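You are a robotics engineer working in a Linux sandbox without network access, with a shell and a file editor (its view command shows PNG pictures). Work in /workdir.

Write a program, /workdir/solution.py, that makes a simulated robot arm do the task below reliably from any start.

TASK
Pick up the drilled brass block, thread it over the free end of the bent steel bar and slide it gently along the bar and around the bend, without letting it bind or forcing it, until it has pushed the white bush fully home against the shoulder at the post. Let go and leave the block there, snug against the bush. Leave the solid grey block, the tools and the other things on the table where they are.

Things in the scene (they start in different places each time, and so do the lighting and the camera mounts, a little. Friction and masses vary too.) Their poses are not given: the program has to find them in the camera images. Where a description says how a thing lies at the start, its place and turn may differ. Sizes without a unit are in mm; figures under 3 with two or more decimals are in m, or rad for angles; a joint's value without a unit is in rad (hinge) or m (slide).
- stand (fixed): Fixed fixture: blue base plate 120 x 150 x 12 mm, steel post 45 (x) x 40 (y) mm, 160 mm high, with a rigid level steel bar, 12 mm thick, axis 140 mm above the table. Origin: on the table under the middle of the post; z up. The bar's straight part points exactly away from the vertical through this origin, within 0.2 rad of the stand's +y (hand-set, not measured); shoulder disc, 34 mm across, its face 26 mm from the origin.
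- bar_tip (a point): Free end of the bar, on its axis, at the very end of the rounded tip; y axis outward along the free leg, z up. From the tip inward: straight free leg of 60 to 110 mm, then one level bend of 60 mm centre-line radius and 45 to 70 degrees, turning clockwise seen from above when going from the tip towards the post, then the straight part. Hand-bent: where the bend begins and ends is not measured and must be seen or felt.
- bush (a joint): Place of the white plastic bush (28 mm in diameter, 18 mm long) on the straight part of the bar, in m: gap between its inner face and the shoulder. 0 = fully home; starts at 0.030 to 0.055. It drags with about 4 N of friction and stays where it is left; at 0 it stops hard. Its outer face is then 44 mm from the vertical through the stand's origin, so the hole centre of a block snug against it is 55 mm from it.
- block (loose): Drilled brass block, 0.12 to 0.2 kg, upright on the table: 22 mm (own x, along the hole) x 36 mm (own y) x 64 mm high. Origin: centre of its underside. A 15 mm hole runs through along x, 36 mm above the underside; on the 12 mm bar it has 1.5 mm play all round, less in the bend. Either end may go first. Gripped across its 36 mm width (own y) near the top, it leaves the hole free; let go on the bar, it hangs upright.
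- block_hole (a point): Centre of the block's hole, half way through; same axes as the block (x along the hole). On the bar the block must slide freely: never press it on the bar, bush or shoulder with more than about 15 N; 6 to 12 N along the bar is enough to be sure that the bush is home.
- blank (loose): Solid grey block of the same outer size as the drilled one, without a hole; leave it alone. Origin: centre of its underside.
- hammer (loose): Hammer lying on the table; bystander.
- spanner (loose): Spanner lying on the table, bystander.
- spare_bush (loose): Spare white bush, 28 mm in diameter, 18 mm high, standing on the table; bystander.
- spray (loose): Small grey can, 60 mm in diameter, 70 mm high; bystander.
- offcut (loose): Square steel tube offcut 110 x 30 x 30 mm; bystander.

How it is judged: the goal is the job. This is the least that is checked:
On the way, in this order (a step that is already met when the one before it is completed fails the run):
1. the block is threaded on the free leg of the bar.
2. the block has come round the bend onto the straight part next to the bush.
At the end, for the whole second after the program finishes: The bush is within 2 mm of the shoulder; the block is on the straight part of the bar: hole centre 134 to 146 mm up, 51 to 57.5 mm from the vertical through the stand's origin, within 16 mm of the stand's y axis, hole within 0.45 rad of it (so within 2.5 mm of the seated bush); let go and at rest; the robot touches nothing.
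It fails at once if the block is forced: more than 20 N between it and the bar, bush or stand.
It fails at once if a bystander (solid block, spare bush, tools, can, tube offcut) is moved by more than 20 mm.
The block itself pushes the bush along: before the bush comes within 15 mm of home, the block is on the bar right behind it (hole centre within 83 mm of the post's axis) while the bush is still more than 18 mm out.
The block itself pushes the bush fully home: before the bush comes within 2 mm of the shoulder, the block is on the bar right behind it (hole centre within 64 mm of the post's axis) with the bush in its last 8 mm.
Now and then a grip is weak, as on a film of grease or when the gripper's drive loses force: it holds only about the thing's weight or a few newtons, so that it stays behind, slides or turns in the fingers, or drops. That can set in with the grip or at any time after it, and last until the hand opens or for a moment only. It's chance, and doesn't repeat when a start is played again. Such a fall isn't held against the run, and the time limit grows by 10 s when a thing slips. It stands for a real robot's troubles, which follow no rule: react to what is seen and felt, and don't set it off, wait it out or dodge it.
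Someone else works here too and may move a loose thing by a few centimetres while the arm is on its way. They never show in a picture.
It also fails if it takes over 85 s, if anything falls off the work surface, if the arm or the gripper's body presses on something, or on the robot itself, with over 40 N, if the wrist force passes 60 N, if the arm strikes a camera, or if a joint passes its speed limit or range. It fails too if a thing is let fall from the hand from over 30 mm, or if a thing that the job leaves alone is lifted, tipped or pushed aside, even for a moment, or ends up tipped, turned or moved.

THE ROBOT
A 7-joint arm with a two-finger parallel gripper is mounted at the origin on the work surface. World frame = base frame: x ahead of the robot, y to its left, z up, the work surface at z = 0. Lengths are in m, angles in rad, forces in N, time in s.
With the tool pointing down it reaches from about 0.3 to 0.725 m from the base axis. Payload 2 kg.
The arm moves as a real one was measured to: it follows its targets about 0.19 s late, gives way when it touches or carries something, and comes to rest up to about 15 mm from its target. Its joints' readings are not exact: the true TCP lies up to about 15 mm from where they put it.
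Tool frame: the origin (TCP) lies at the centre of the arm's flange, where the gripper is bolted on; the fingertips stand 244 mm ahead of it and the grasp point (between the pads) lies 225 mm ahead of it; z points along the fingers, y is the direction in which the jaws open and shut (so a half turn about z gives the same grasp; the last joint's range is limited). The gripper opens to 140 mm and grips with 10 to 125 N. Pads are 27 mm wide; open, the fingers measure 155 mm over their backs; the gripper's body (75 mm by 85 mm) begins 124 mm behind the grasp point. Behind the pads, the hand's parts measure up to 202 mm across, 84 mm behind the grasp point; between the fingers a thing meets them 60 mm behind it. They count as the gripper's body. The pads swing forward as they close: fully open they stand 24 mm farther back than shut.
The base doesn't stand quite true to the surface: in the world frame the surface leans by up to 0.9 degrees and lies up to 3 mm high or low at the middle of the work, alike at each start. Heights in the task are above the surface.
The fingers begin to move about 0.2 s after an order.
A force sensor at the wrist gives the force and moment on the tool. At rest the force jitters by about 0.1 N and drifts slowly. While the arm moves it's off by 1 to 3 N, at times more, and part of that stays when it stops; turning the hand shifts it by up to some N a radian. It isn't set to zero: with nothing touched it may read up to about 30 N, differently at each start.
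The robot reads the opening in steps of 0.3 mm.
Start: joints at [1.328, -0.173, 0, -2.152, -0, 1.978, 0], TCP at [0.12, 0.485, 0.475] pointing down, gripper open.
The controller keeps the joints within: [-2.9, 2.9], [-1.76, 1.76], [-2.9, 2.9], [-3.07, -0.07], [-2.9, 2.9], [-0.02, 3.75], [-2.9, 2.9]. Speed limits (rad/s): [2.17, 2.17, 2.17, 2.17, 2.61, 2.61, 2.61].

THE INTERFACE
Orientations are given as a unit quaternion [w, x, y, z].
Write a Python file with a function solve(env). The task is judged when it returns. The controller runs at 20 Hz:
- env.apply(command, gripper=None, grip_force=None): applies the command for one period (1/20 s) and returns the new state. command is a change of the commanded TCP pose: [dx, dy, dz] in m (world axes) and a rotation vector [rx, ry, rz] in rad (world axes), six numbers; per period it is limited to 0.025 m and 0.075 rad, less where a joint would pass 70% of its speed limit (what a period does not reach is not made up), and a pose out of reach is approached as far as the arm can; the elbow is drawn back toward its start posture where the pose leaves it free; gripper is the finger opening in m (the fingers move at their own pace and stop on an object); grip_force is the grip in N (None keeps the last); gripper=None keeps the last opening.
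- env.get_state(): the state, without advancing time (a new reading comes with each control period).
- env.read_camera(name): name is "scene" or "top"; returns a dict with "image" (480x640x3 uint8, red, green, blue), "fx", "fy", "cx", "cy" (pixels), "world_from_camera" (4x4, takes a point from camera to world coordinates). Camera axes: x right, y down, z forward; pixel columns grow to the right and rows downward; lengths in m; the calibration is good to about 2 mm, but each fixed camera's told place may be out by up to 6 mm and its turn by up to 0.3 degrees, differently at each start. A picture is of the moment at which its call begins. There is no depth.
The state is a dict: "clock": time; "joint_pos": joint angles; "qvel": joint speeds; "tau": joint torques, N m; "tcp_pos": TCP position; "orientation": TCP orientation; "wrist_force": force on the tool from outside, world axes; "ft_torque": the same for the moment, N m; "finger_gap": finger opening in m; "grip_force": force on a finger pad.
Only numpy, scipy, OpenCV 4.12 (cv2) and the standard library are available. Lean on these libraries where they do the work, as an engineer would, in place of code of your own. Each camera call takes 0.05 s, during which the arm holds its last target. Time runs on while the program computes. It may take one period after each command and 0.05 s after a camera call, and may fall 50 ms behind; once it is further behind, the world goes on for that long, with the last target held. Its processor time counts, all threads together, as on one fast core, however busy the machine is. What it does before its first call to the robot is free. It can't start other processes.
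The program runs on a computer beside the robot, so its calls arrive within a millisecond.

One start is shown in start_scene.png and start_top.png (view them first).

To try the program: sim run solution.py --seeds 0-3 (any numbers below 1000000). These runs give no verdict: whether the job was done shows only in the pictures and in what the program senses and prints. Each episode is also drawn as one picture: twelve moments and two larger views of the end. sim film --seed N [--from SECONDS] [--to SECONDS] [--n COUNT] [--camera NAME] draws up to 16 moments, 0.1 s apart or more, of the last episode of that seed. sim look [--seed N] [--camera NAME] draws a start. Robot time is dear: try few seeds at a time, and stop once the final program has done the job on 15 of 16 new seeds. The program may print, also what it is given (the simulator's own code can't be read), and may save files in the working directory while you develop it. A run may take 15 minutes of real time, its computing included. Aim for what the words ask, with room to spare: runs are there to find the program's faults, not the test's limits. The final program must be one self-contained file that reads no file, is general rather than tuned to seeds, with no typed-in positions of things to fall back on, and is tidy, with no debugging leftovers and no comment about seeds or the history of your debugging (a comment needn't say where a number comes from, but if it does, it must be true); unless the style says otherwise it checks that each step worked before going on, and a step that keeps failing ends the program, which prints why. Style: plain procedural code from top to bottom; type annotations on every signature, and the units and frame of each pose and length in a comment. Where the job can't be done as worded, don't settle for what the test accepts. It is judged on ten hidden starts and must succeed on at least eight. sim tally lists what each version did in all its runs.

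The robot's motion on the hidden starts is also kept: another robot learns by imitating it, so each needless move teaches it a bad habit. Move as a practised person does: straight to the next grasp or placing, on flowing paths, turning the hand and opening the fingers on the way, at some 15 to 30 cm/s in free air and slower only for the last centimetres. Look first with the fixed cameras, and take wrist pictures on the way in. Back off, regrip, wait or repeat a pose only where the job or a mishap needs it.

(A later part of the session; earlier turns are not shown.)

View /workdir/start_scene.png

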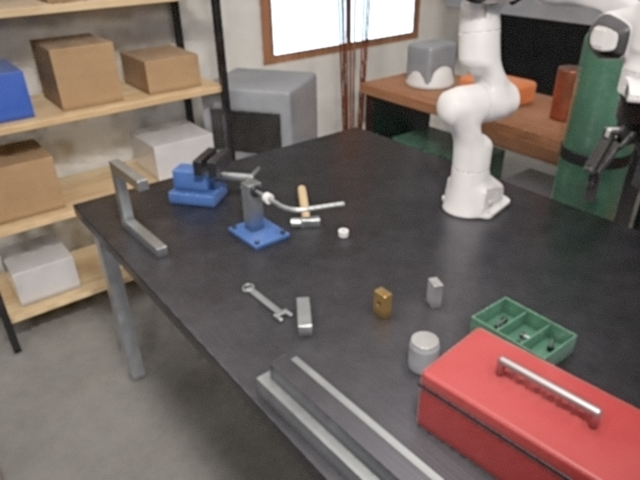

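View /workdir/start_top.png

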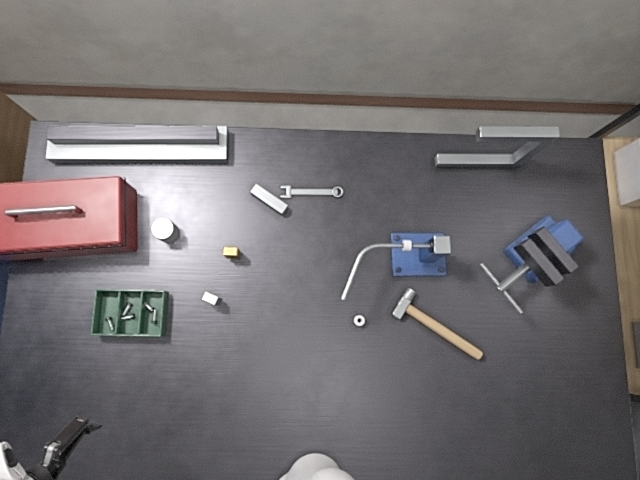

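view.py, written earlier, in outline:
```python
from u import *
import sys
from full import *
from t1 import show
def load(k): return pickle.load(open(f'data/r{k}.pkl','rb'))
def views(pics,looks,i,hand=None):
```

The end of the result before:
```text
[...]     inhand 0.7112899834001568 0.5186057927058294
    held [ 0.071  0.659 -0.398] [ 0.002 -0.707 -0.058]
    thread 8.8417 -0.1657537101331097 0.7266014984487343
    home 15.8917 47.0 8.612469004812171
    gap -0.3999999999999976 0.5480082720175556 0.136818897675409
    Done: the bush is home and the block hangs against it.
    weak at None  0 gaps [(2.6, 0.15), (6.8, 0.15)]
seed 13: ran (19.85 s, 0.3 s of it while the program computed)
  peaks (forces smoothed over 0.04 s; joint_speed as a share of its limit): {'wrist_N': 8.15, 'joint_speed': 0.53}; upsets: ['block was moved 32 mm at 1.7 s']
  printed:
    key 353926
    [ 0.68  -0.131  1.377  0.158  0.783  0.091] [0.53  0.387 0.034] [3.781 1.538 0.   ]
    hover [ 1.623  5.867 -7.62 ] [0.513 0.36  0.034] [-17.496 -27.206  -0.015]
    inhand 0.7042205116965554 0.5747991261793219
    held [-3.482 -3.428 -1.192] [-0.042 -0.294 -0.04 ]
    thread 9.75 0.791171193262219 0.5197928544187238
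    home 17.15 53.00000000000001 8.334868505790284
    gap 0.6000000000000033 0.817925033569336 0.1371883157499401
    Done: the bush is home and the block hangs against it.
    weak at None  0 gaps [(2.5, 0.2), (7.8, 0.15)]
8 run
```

```bash
cd /workdir; python3 view.py 728307 391059 29338 726815 470587 1092021 575027 353926; cat > t16.py <<'E'
from view import *
S=[]
for k in sys.argv[1:]:
    log=load(k)[0];t=np.array([l[2]['clock'] for l in log]);P=np.array([gp(l[2]) for l in log]);tt=np.arange(0,t[-1],.05)
    P=np.stack([np.interp(tt,t,P[:,i]) for i in range(3)],1);F=np.array([l[2]['wrist_force'] for l in log]);F=np.stack([np.interp(tt,t,F[:,i]) for i in range(3)],1)
    G=np.interp(tt,t,[l[2]['finger_gap'] for l in log])
    S+=[(k+' speed,z,gap',np.c_[np.linalg.norm(np.gradient(P,axis=0),axis=1)*20,P[:,2],G]),('F',F-F[0])]
plot(S,'pics/b.png')
E
python3 t16.py 391059 1092021 353926; sim film --seed 11 --from 3 --to 5.4 --n 12 --camera top
```

View /workdir/pics/p.png

View /workdir/pics/b.png

View /workdir/pics/a.png

```text
picture: /workdir/pics/part_0_11.png
```

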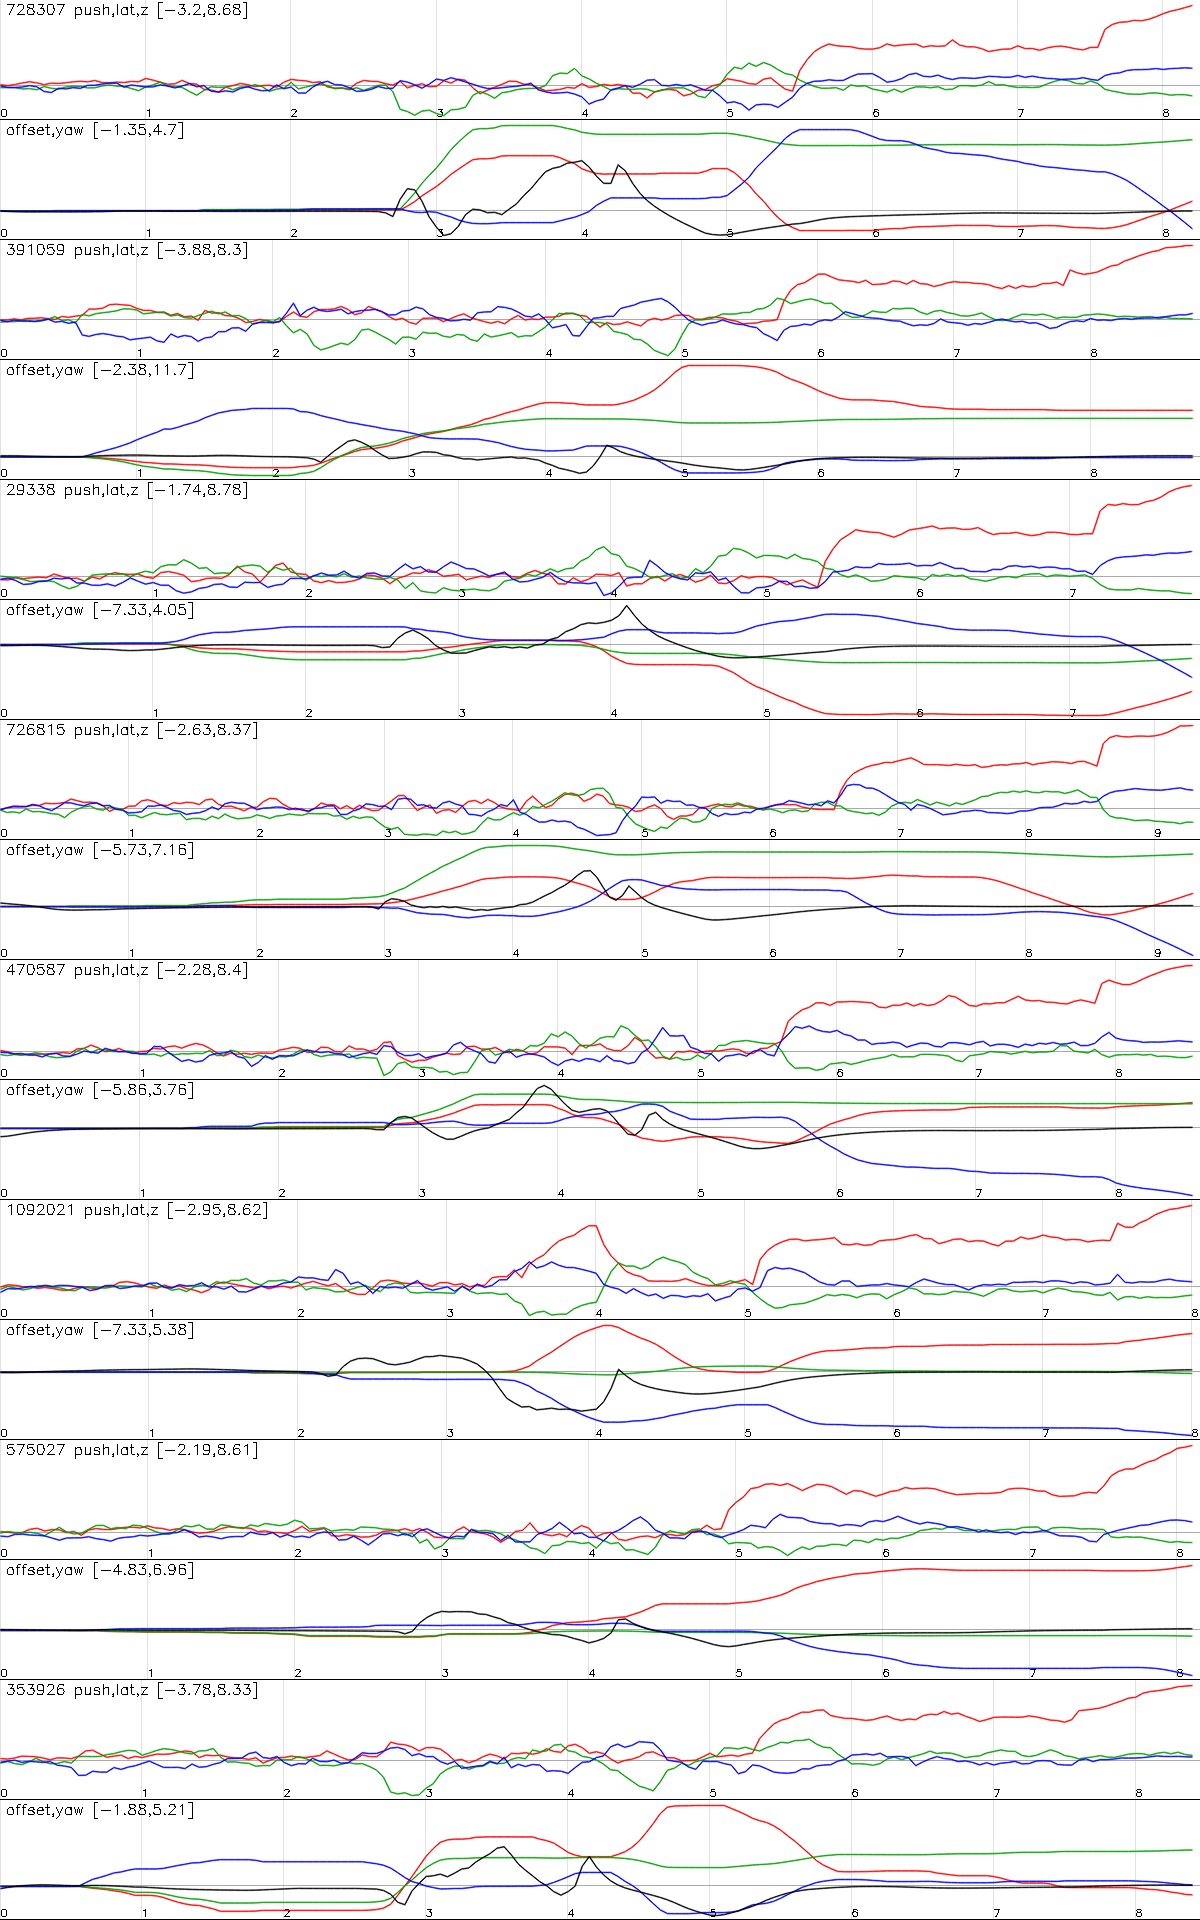

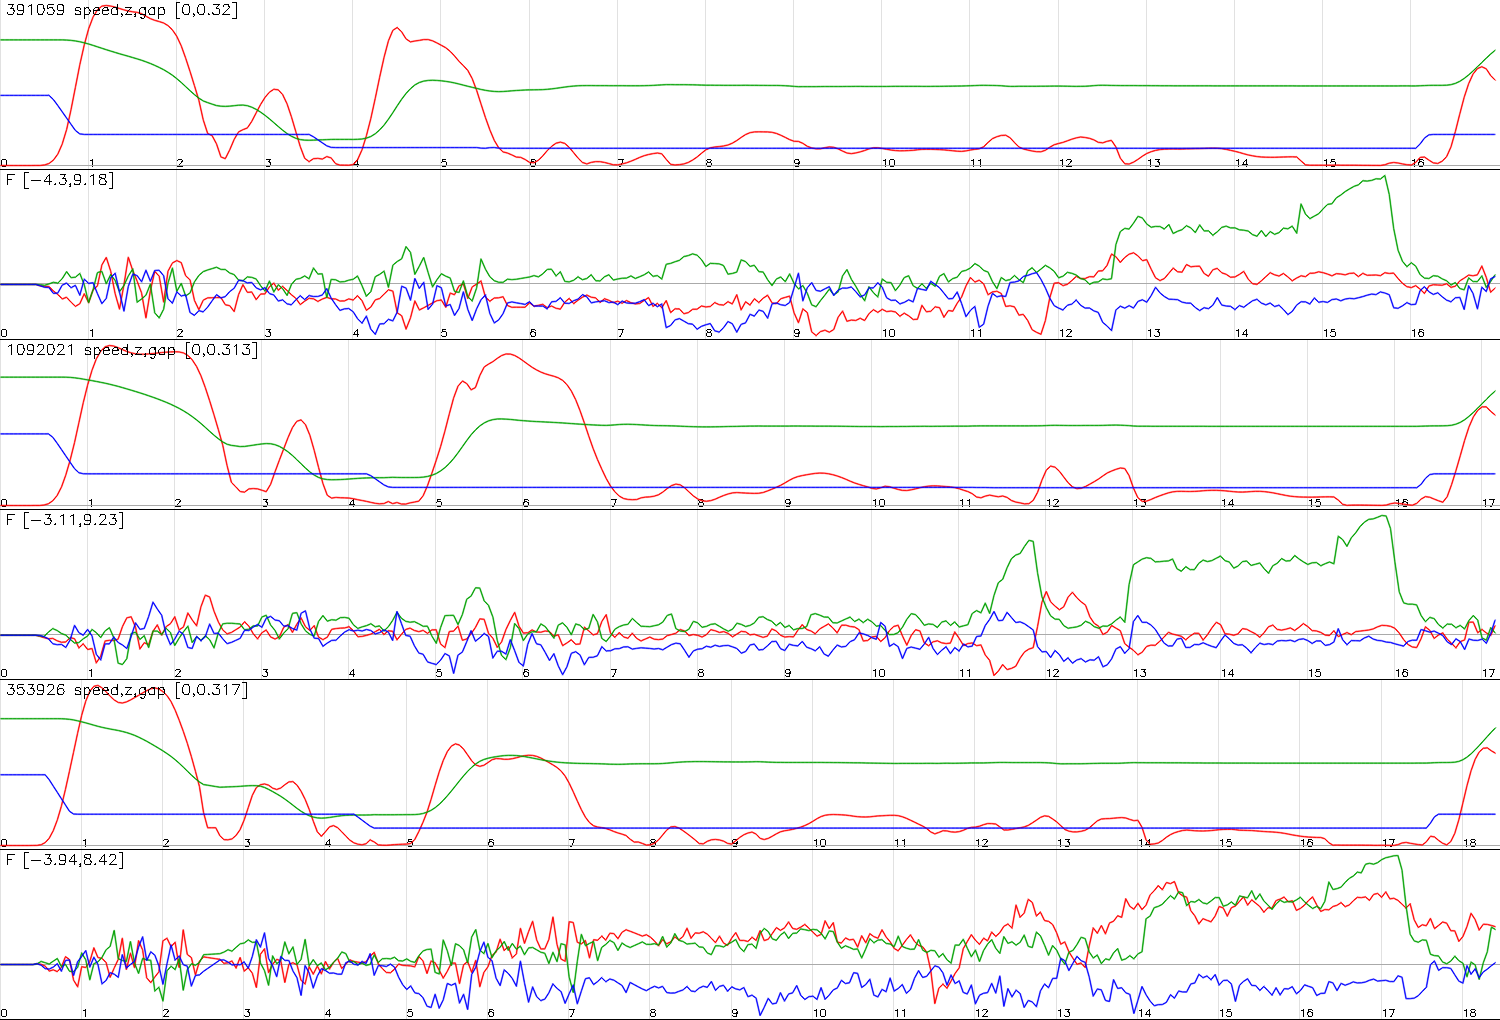

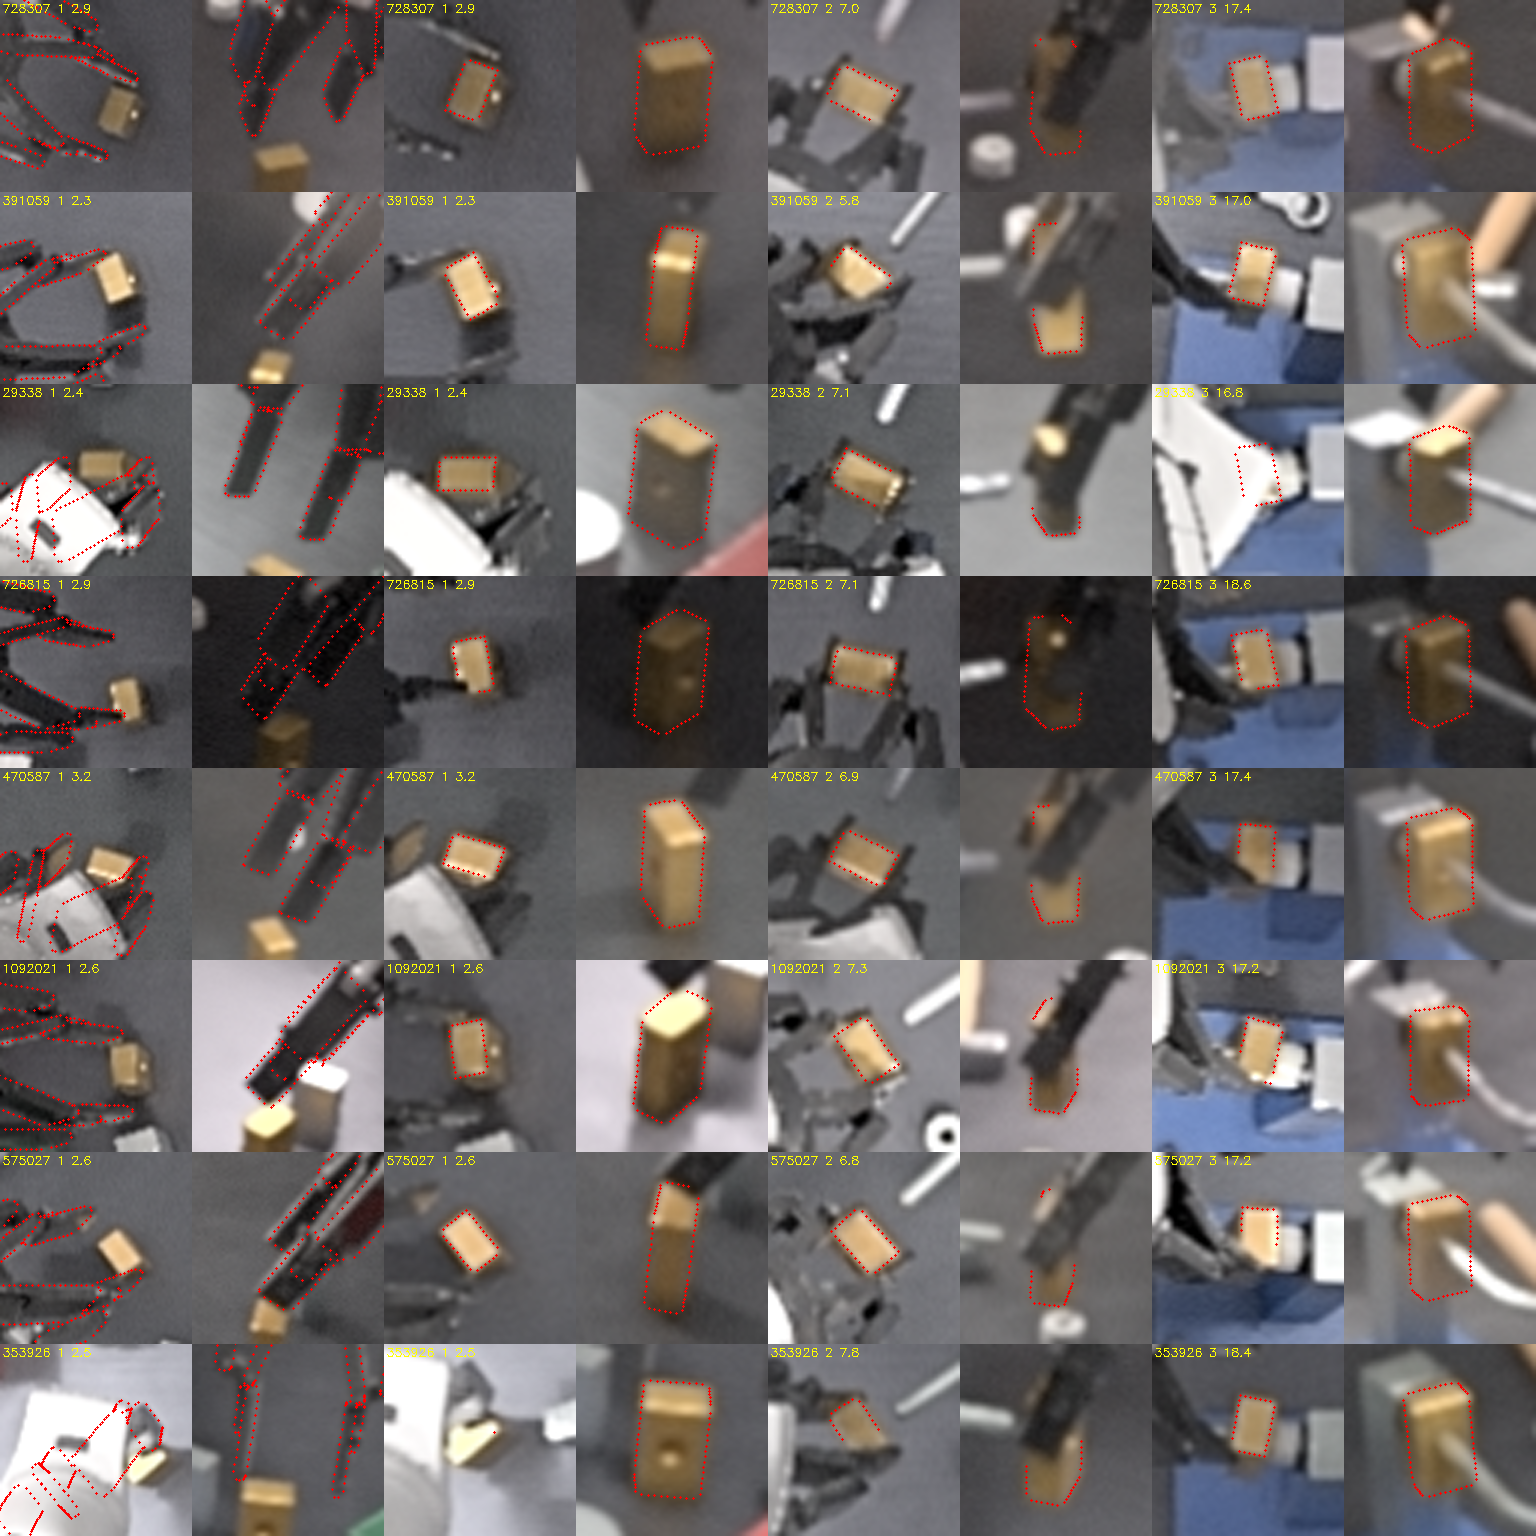

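```bash
cd /workdir; cp dev.py dev2.py; cat >> dev2.py <<'E'

_slide=slide;_command=command;_ctx={}
def slide(rig,grasp,bar,feel,end,limit):
    _ctx.update(grasp=grasp,bar=bar,n=0,on=True)
    try: return _slide(rig,grasp,bar,feel,end,limit)
    finally: _ctx['on']=False
_extra=[]
def command(rig,goal,gripper=None,firmness=1.0):
    _command(rig,goal,gripper,firmness)
    if _ctx.get('on'):
        _ctx['n']+=1
        if _ctx['n']%10==0:
            s=rig.state;e=rig.env.env;t=e.read_camera('top');s1=e.get_state();c=e.read_camera('scene');rig.state=e.get_state()
            _calls.append(('extra',0,[s,t,s1,c,rig.offset.copy(),rig.scene_shift,_plain(_ctx['grasp']),_plain(_ctx['bar'])],None))
E
sim run dev2.py --seeds 10-12 | grep -E "key|home|peaks"; cat > t17.py <<'E'
from view import *
for k in (470587,1092021,575027):
    log,pics,dbg,looks,calls=load(k);E=views(pics,looks,0)[0];print(k);o0=None
    for name,i,a,r in calls:
        if name!='extra':continue
        s,t,s1,c,off,sh,g,bar=a;bar=Bar(*bar);g=Grasp(Pose(*g[0]),Pose(*g[1]),g[2])
        if o0 is None:o0=off
        V=[make_view(t),shifted(make_view(c),sh-(read_pose(s1).position-read_pose(s).position))]
        rig=Rig(None,s,None,[],offset=o0);tool=tool_pose(rig);h=compose(tool,g.hole)
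        f=locate_fingers(V,E,tool,s,.009)
        ex=compose(h,g.block);cover=robot_boxes(rig,tool)
        R=search_block(V,[ex],np.full(3,.0121),.0015,cover);b=fit_block(V,R,ex.axes,np.r_[.004,.004,.004,.02,.025,.1],.002,cover).block
        hh=hole_frame(b,g);st=place_on_bar(bar,hh.position);H=hole_on_bar(bar,st)
        print(round(st*1e3),'bend' if bar.straight<st<bar_length(bar)-bar.leg else '    ','est-true',round((place_on_bar(bar,h.position+off-o0)-st)*1e3,1),'blk',(hh.position-h.position)*1e3,'fing',f*1e3,'yield',(off-o0)*1e3,'offbar',(hh.position-H.position)@H.axes*1e3,'yaw',np.degrees(turn_vector(H.axes.T@h.axes))[2].round(1),round(R.strength,2))
E
sed -i 's/precision=3/precision=1/' u.py; python3 t17.py
```

```text
  peaks (forces smoothed over 0.04 s; joint_speed as a share of its limit): {'wrist_N': 8.48, 'joint_speed': 0.48}
    key 470587
    home 17.65 48.6 8.286658404637697
    Done: the bush is home and the block hangs against it.
  peaks (forces smoothed over 0.04 s; joint_speed as a share of its limit): {'wrist_N': 8.48, 'joint_speed': 0.51}
    key 1092021
    home 17.0667 49.2 8.535537778412259
    Done: the bush is home and the block hangs against it.
  peaks (forces smoothed over 0.04 s; joint_speed as a share of its limit): {'wrist_N': 9.66, 'joint_speed': 0.4}
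    key 575027
    home 16.6 47.0 8.7000269638468
    Done: the bush is home and the block hangs against it.
470587
306      est-true -0.2 blk [-0.1  0.2  0.2] fing [-1.3 -0.3 -0.1] yield [0. 0. 0.] offbar [-0.1  0.   0.4] yaw -0.1 0.72
271      est-true -0.2 blk [-0.3 -0.3 -0.5] fing [-1.3 -0.8 -1.8] yield [0. 0. 0.] offbar [-0.  -0.9  0.1] yaw -0.0 0.73
240      est-true 0.0 blk [-0.3 -0.1 -0.7] fing [-1.9 -1.  -1.9] yield [0. 0. 0.] offbar [-0.1 -0.4 -0.2] yaw -0.0 0.72
213      est-true -0.4 blk [-0.1  0.4 -0.7] fing [-3.3 -4.7 -3.1] yield [0.  0.1 0. ] offbar [ 0.1  0.7 -0.9] yaw 0.0 0.69
196 bend est-true -1.4 blk [-0.2  2.5 -0.3] fing [-3.6 -2.7 -2.2] yield [ 0.4  0.7 -0.2] offbar [-0.   2.7 -0.9] yaw -2.0 0.66
181 bend est-true -1.2 blk [-0.4  1.7 -2.1] fing [-0.5  2.1 -1.5] yield [ 0.8  1.2 -0.5] offbar [ 0.   1.4 -2.4] yaw -1.8 0.63
161 bend est-true -1.6 blk [-2.   1.8 -2.9] fing [-0.1  3.   1.2] yield [ 0.7  1.1 -0.3] offbar [-0.  -0.6 -1.3] yaw -1.0 0.65
145 bend est-true -3.4 blk [-4.1  3.5 -3.4] fing [-0.2  7.4  4.5] yield [-0.6  0.8  0.3] offbar [ 0.1 -2.4 -3.6] yaw -5.1 0.64
124      est-true -3.4 blk [-4.1  4.3 -2.3] fing [-0.9  6.9  4.6] yield [-0.9  0.8  0.2] offbar [ 0.1 -1.1 -2.4] yaw -0.7 0.69
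98      est-true -2.2 blk [-3.8  3.  -3.5] fing [-1.1  6.  -0.1] yield [-1.   0.8  0.1] offbar [ 0.1 -2.  -2.5] yaw -1.5 0.65
89      est-true -2.8 blk [-3.9  3.8 -3.3] fing [-1.9  6.9  1.8] yield [-0.3  0.8 -1.4] offbar [ 0.  -0.6 -4. ] yaw -0.4 0.68
76      est-true -2.8 blk [-2.7  3.8 -2.7] fing [-1.7  6.4  4.8] yield [ 0.   0.8 -1.9] offbar [-0.1  0.6 -3.5] yaw -0.2 0.7
66      est-true -3.4 blk [-3.2  4.5 -3.1] fing [0.2 6.4 4. ] yield [ 0.   0.8 -3. ] offbar [-0.1  0.  -3.9] yaw -0.2 0.7
58      est-true -2.6 blk [-3.3  3.4 -3.5] fing [-0.3  6.5  2.6] yield [-0.3  0.8 -4.2] offbar [ 0.1 -0.  -4.2] yaw -0.2 0.7
53      est-true -4.2 blk [-2.9  5.  -2.7] fing [-0.1  6.9  3.3] yield [-0.6  0.8 -4.9] offbar [-0.   0.3 -3.5] yaw -0.1 0.7
53      est-true -3.8 blk [-2.9  4.7 -3.1] fing [-1.   6.4  4.1] yield [-0.2  0.8 -6.7] offbar [ 0.1  0.3 -3.8] yaw 0.1 0.7
1092021
280      est-true -0.2 blk [ 0.1  0.5 -0.6] fing [ 0.2  1.5 -1.2] yield [0. 0. 0.] offbar [-0.1  0.7 -0.2] yaw 0.1 0.79
245      est-true -1.2 blk [-0.4  1.3 -1.3] fing [0.9 1.  0.5] yield [0. 0. 0.] offbar [-0.   0.6 -0.3] yaw 0.3 0.74
219      est-true -1.0 blk [ 0.1  1.5 -1.4] fing [ 1.8  0.5 -1.2] yield [-0.1 -0.1 -0.2] offbar [-0.1  1.2 -1. ] yaw 0.1 0.74
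202 bend est-true -2.4 blk [-0.5  2.3 -0.6] fing [ 1.9  1.3 -1.8] yield [-0.1 -0.1 -0.8] offbar [ 0.1  0.8 -0.3] yaw -1.7 0.76
186 bend est-true -3.8 blk [ 0.8  4.4 -1.2] fing [ 3.4  3.3 -0.9] yield [ 0.5  0.2 -1. ] offbar [-0.1  1.5 -0.3] yaw -3.4 0.78
176 bend est-true -5.2 blk [-0.1  5.5 -1.7] fing [ 2.6  5.3 -1.2] yield [ 1.7  0.3 -2. ] offbar [-0.   0.1 -0.3] yaw -9.8 0.8
163 bend est-true -6.2 blk [ 1.3  7.1 -1. ] fing [3.1 7.8 1.9] yield [ 4.5  0.3 -4.8] offbar [-0.   0.5  1.2] yaw -5.1 0.78
134      est-true -7.2 blk [-1.4  8.7 -0.3] fing [2.9 8.  2.8] yield [ 4.5  0.3 -4.7] offbar [ 0.  -2.1  2.4] yaw -2.4 0.78
110      est-true -6.8 blk [ 1.5  7.7 -1.3] fing [3.2 7.1 2.2] yield [ 1.4  0.8 -2.8] offbar [-0.  -0.   0.1] yaw -1.5 0.79
102      est-true -7.0 blk [ 1.9  7.8 -1.5] fing [1.5 4.4 2.7] yield [ 1.2  0.9 -3. ] offbar [ 0.   0.1 -0.3] yaw -0.4 0.77
87      est-true -6.4 blk [ 2.5  7.1 -1.3] fing [1.4 3.5 3.2] yield [ 0.9  0.9 -3.3] offbar [ 0.1  0.8 -0.1] yaw -0.1 0.76
73      est-true -7.0 blk [ 1.4  8.  -1.4] fing [2.6 4.5 1.9] yield [ 0.6  1.  -3.6] offbar [-0.1 -0.7 -0.3] yaw -0.1 0.75
62      est-true -6.8 blk [ 0.7  8.  -1.5] fing [3.2 5.1 0.9] yield [ 0.4  1.  -3.7] offbar [-0.  -1.5 -0.5] yaw -0.0 0.76
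55      est-true -5.8 blk [ 0.7  6.9 -1.4] fing [ 4.1  5.9 -0.6] yield [ 0.4  1.  -3.8] offbar [ 0.  -1.2 -0.4] yaw 0.1 0.74
575027
288      est-true 0.0 blk [-0.2 -0.   0.5] fing [-3.1  1.5  8. ] yield [0. 0. 0.] offbar [-0.   0.4  0.5] yaw -0.1 0.68
249      est-true 0.0 blk [-0.6 -0.5  0.1] fing [-2.7  1.2  4.9] yield [-0.  -0.   0.2] offbar [-0.1 -0.1  0.9] yaw 0.4 0.62
220      est-true -0.2 blk [-0.6 -0.1 -0.6] fing [-1.9  1.3  2.3] yield [-0.1 -0.1  0.4] offbar [-0.1 -0.2 -0.3] yaw 0.2 0.65
193      est-true -0.4 blk [-1.1 -0.4 -1.2] fing [-0.7  0.5  1.1] yield [-0.1 -0.1  0.4] offbar [-0.  -0.8 -1.2] yaw 0.0 0.56
175 bend est-true -1.2 blk [-1.5  0.5  0.1] fing [0.7 1.1 1. ] yield [0.  0.  0.4] offbar [-0.1 -1.3 -0.2] yaw -0.2 0.62
161 bend est-true -2.2 blk [-1.   2.1 -1.6] fing [1.2 2.5 0.8] yield [0.3 0.1 0.4] offbar [-0.1 -0.3 -2.1] yaw -3.7 0.59
145 bend est-true -3.8 blk [-1.   3.8 -1. ] fing [1.4 5.9 1.6] yield [1.2 0.3 0.1] offbar [ 0.  -2.  -1.7] yaw -5.2 0.6
124      est-true -4.6 blk [-0.8  5.1 -1.8] fing [0.2 5.6 5.1] yield [ 2.4  0.2 -0.8] offbar [ 0.1 -1.6 -1.5] yaw -0.9 0.56
104      est-true -5.0 blk [ 1.   5.5 -2.4] fing [-0.   5.1  4.5] yield [ 2.7  0.2 -1.1] offbar [-0.1  1.2 -2.1] yaw -1.3 0.56
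91      est-true -5.6 blk [ 1.4  5.9 -2. ] fing [0.5 5.7 4.7] yield [ 5.  -0.  -3.6] offbar [ 0.   1.4 -1.9] yaw -0.4 0.54
77      est-true -6.0 blk [ 1.1  6.4 -1.8] fing [2.1 7.6 4. ] yield [ 5.6 -0.1 -5.3] offbar [ 0.   0.9 -1.6] yaw -0.2 0.5
66      est-true -6.0 blk [ 1.7  6.3 -1.3] fing [1.6 6.6 4.2] yield [ 5.5 -0.1 -5.5] offbar [ 0.1  1.6 -1.1] yaw -0.2 0.51
59      est-true -6.4 blk [ 0.4  6.8 -1.7] fing [0.8 5.9 4.9] yield [ 5.5 -0.1 -5.5] offbar [ 0.1  0.1 -1.6] yaw -0.0 0.5
54      est-true -6.4 blk [ 1.2  6.8 -2.4] fing [1.3 5.  2.1] yield [ 5.6 -0.1 -5.7] offbar [-0.   0.9 -2.3] yaw 0.1 0.52
53      est-true -6.4 blk [ 1.7  6.7 -2.3] fing [0.5 4.7 3.2] yield [ 6.7 -0.2 -7.3] offbar [ 0.   1.4 -2.1] yaw 0.2 0.51
```

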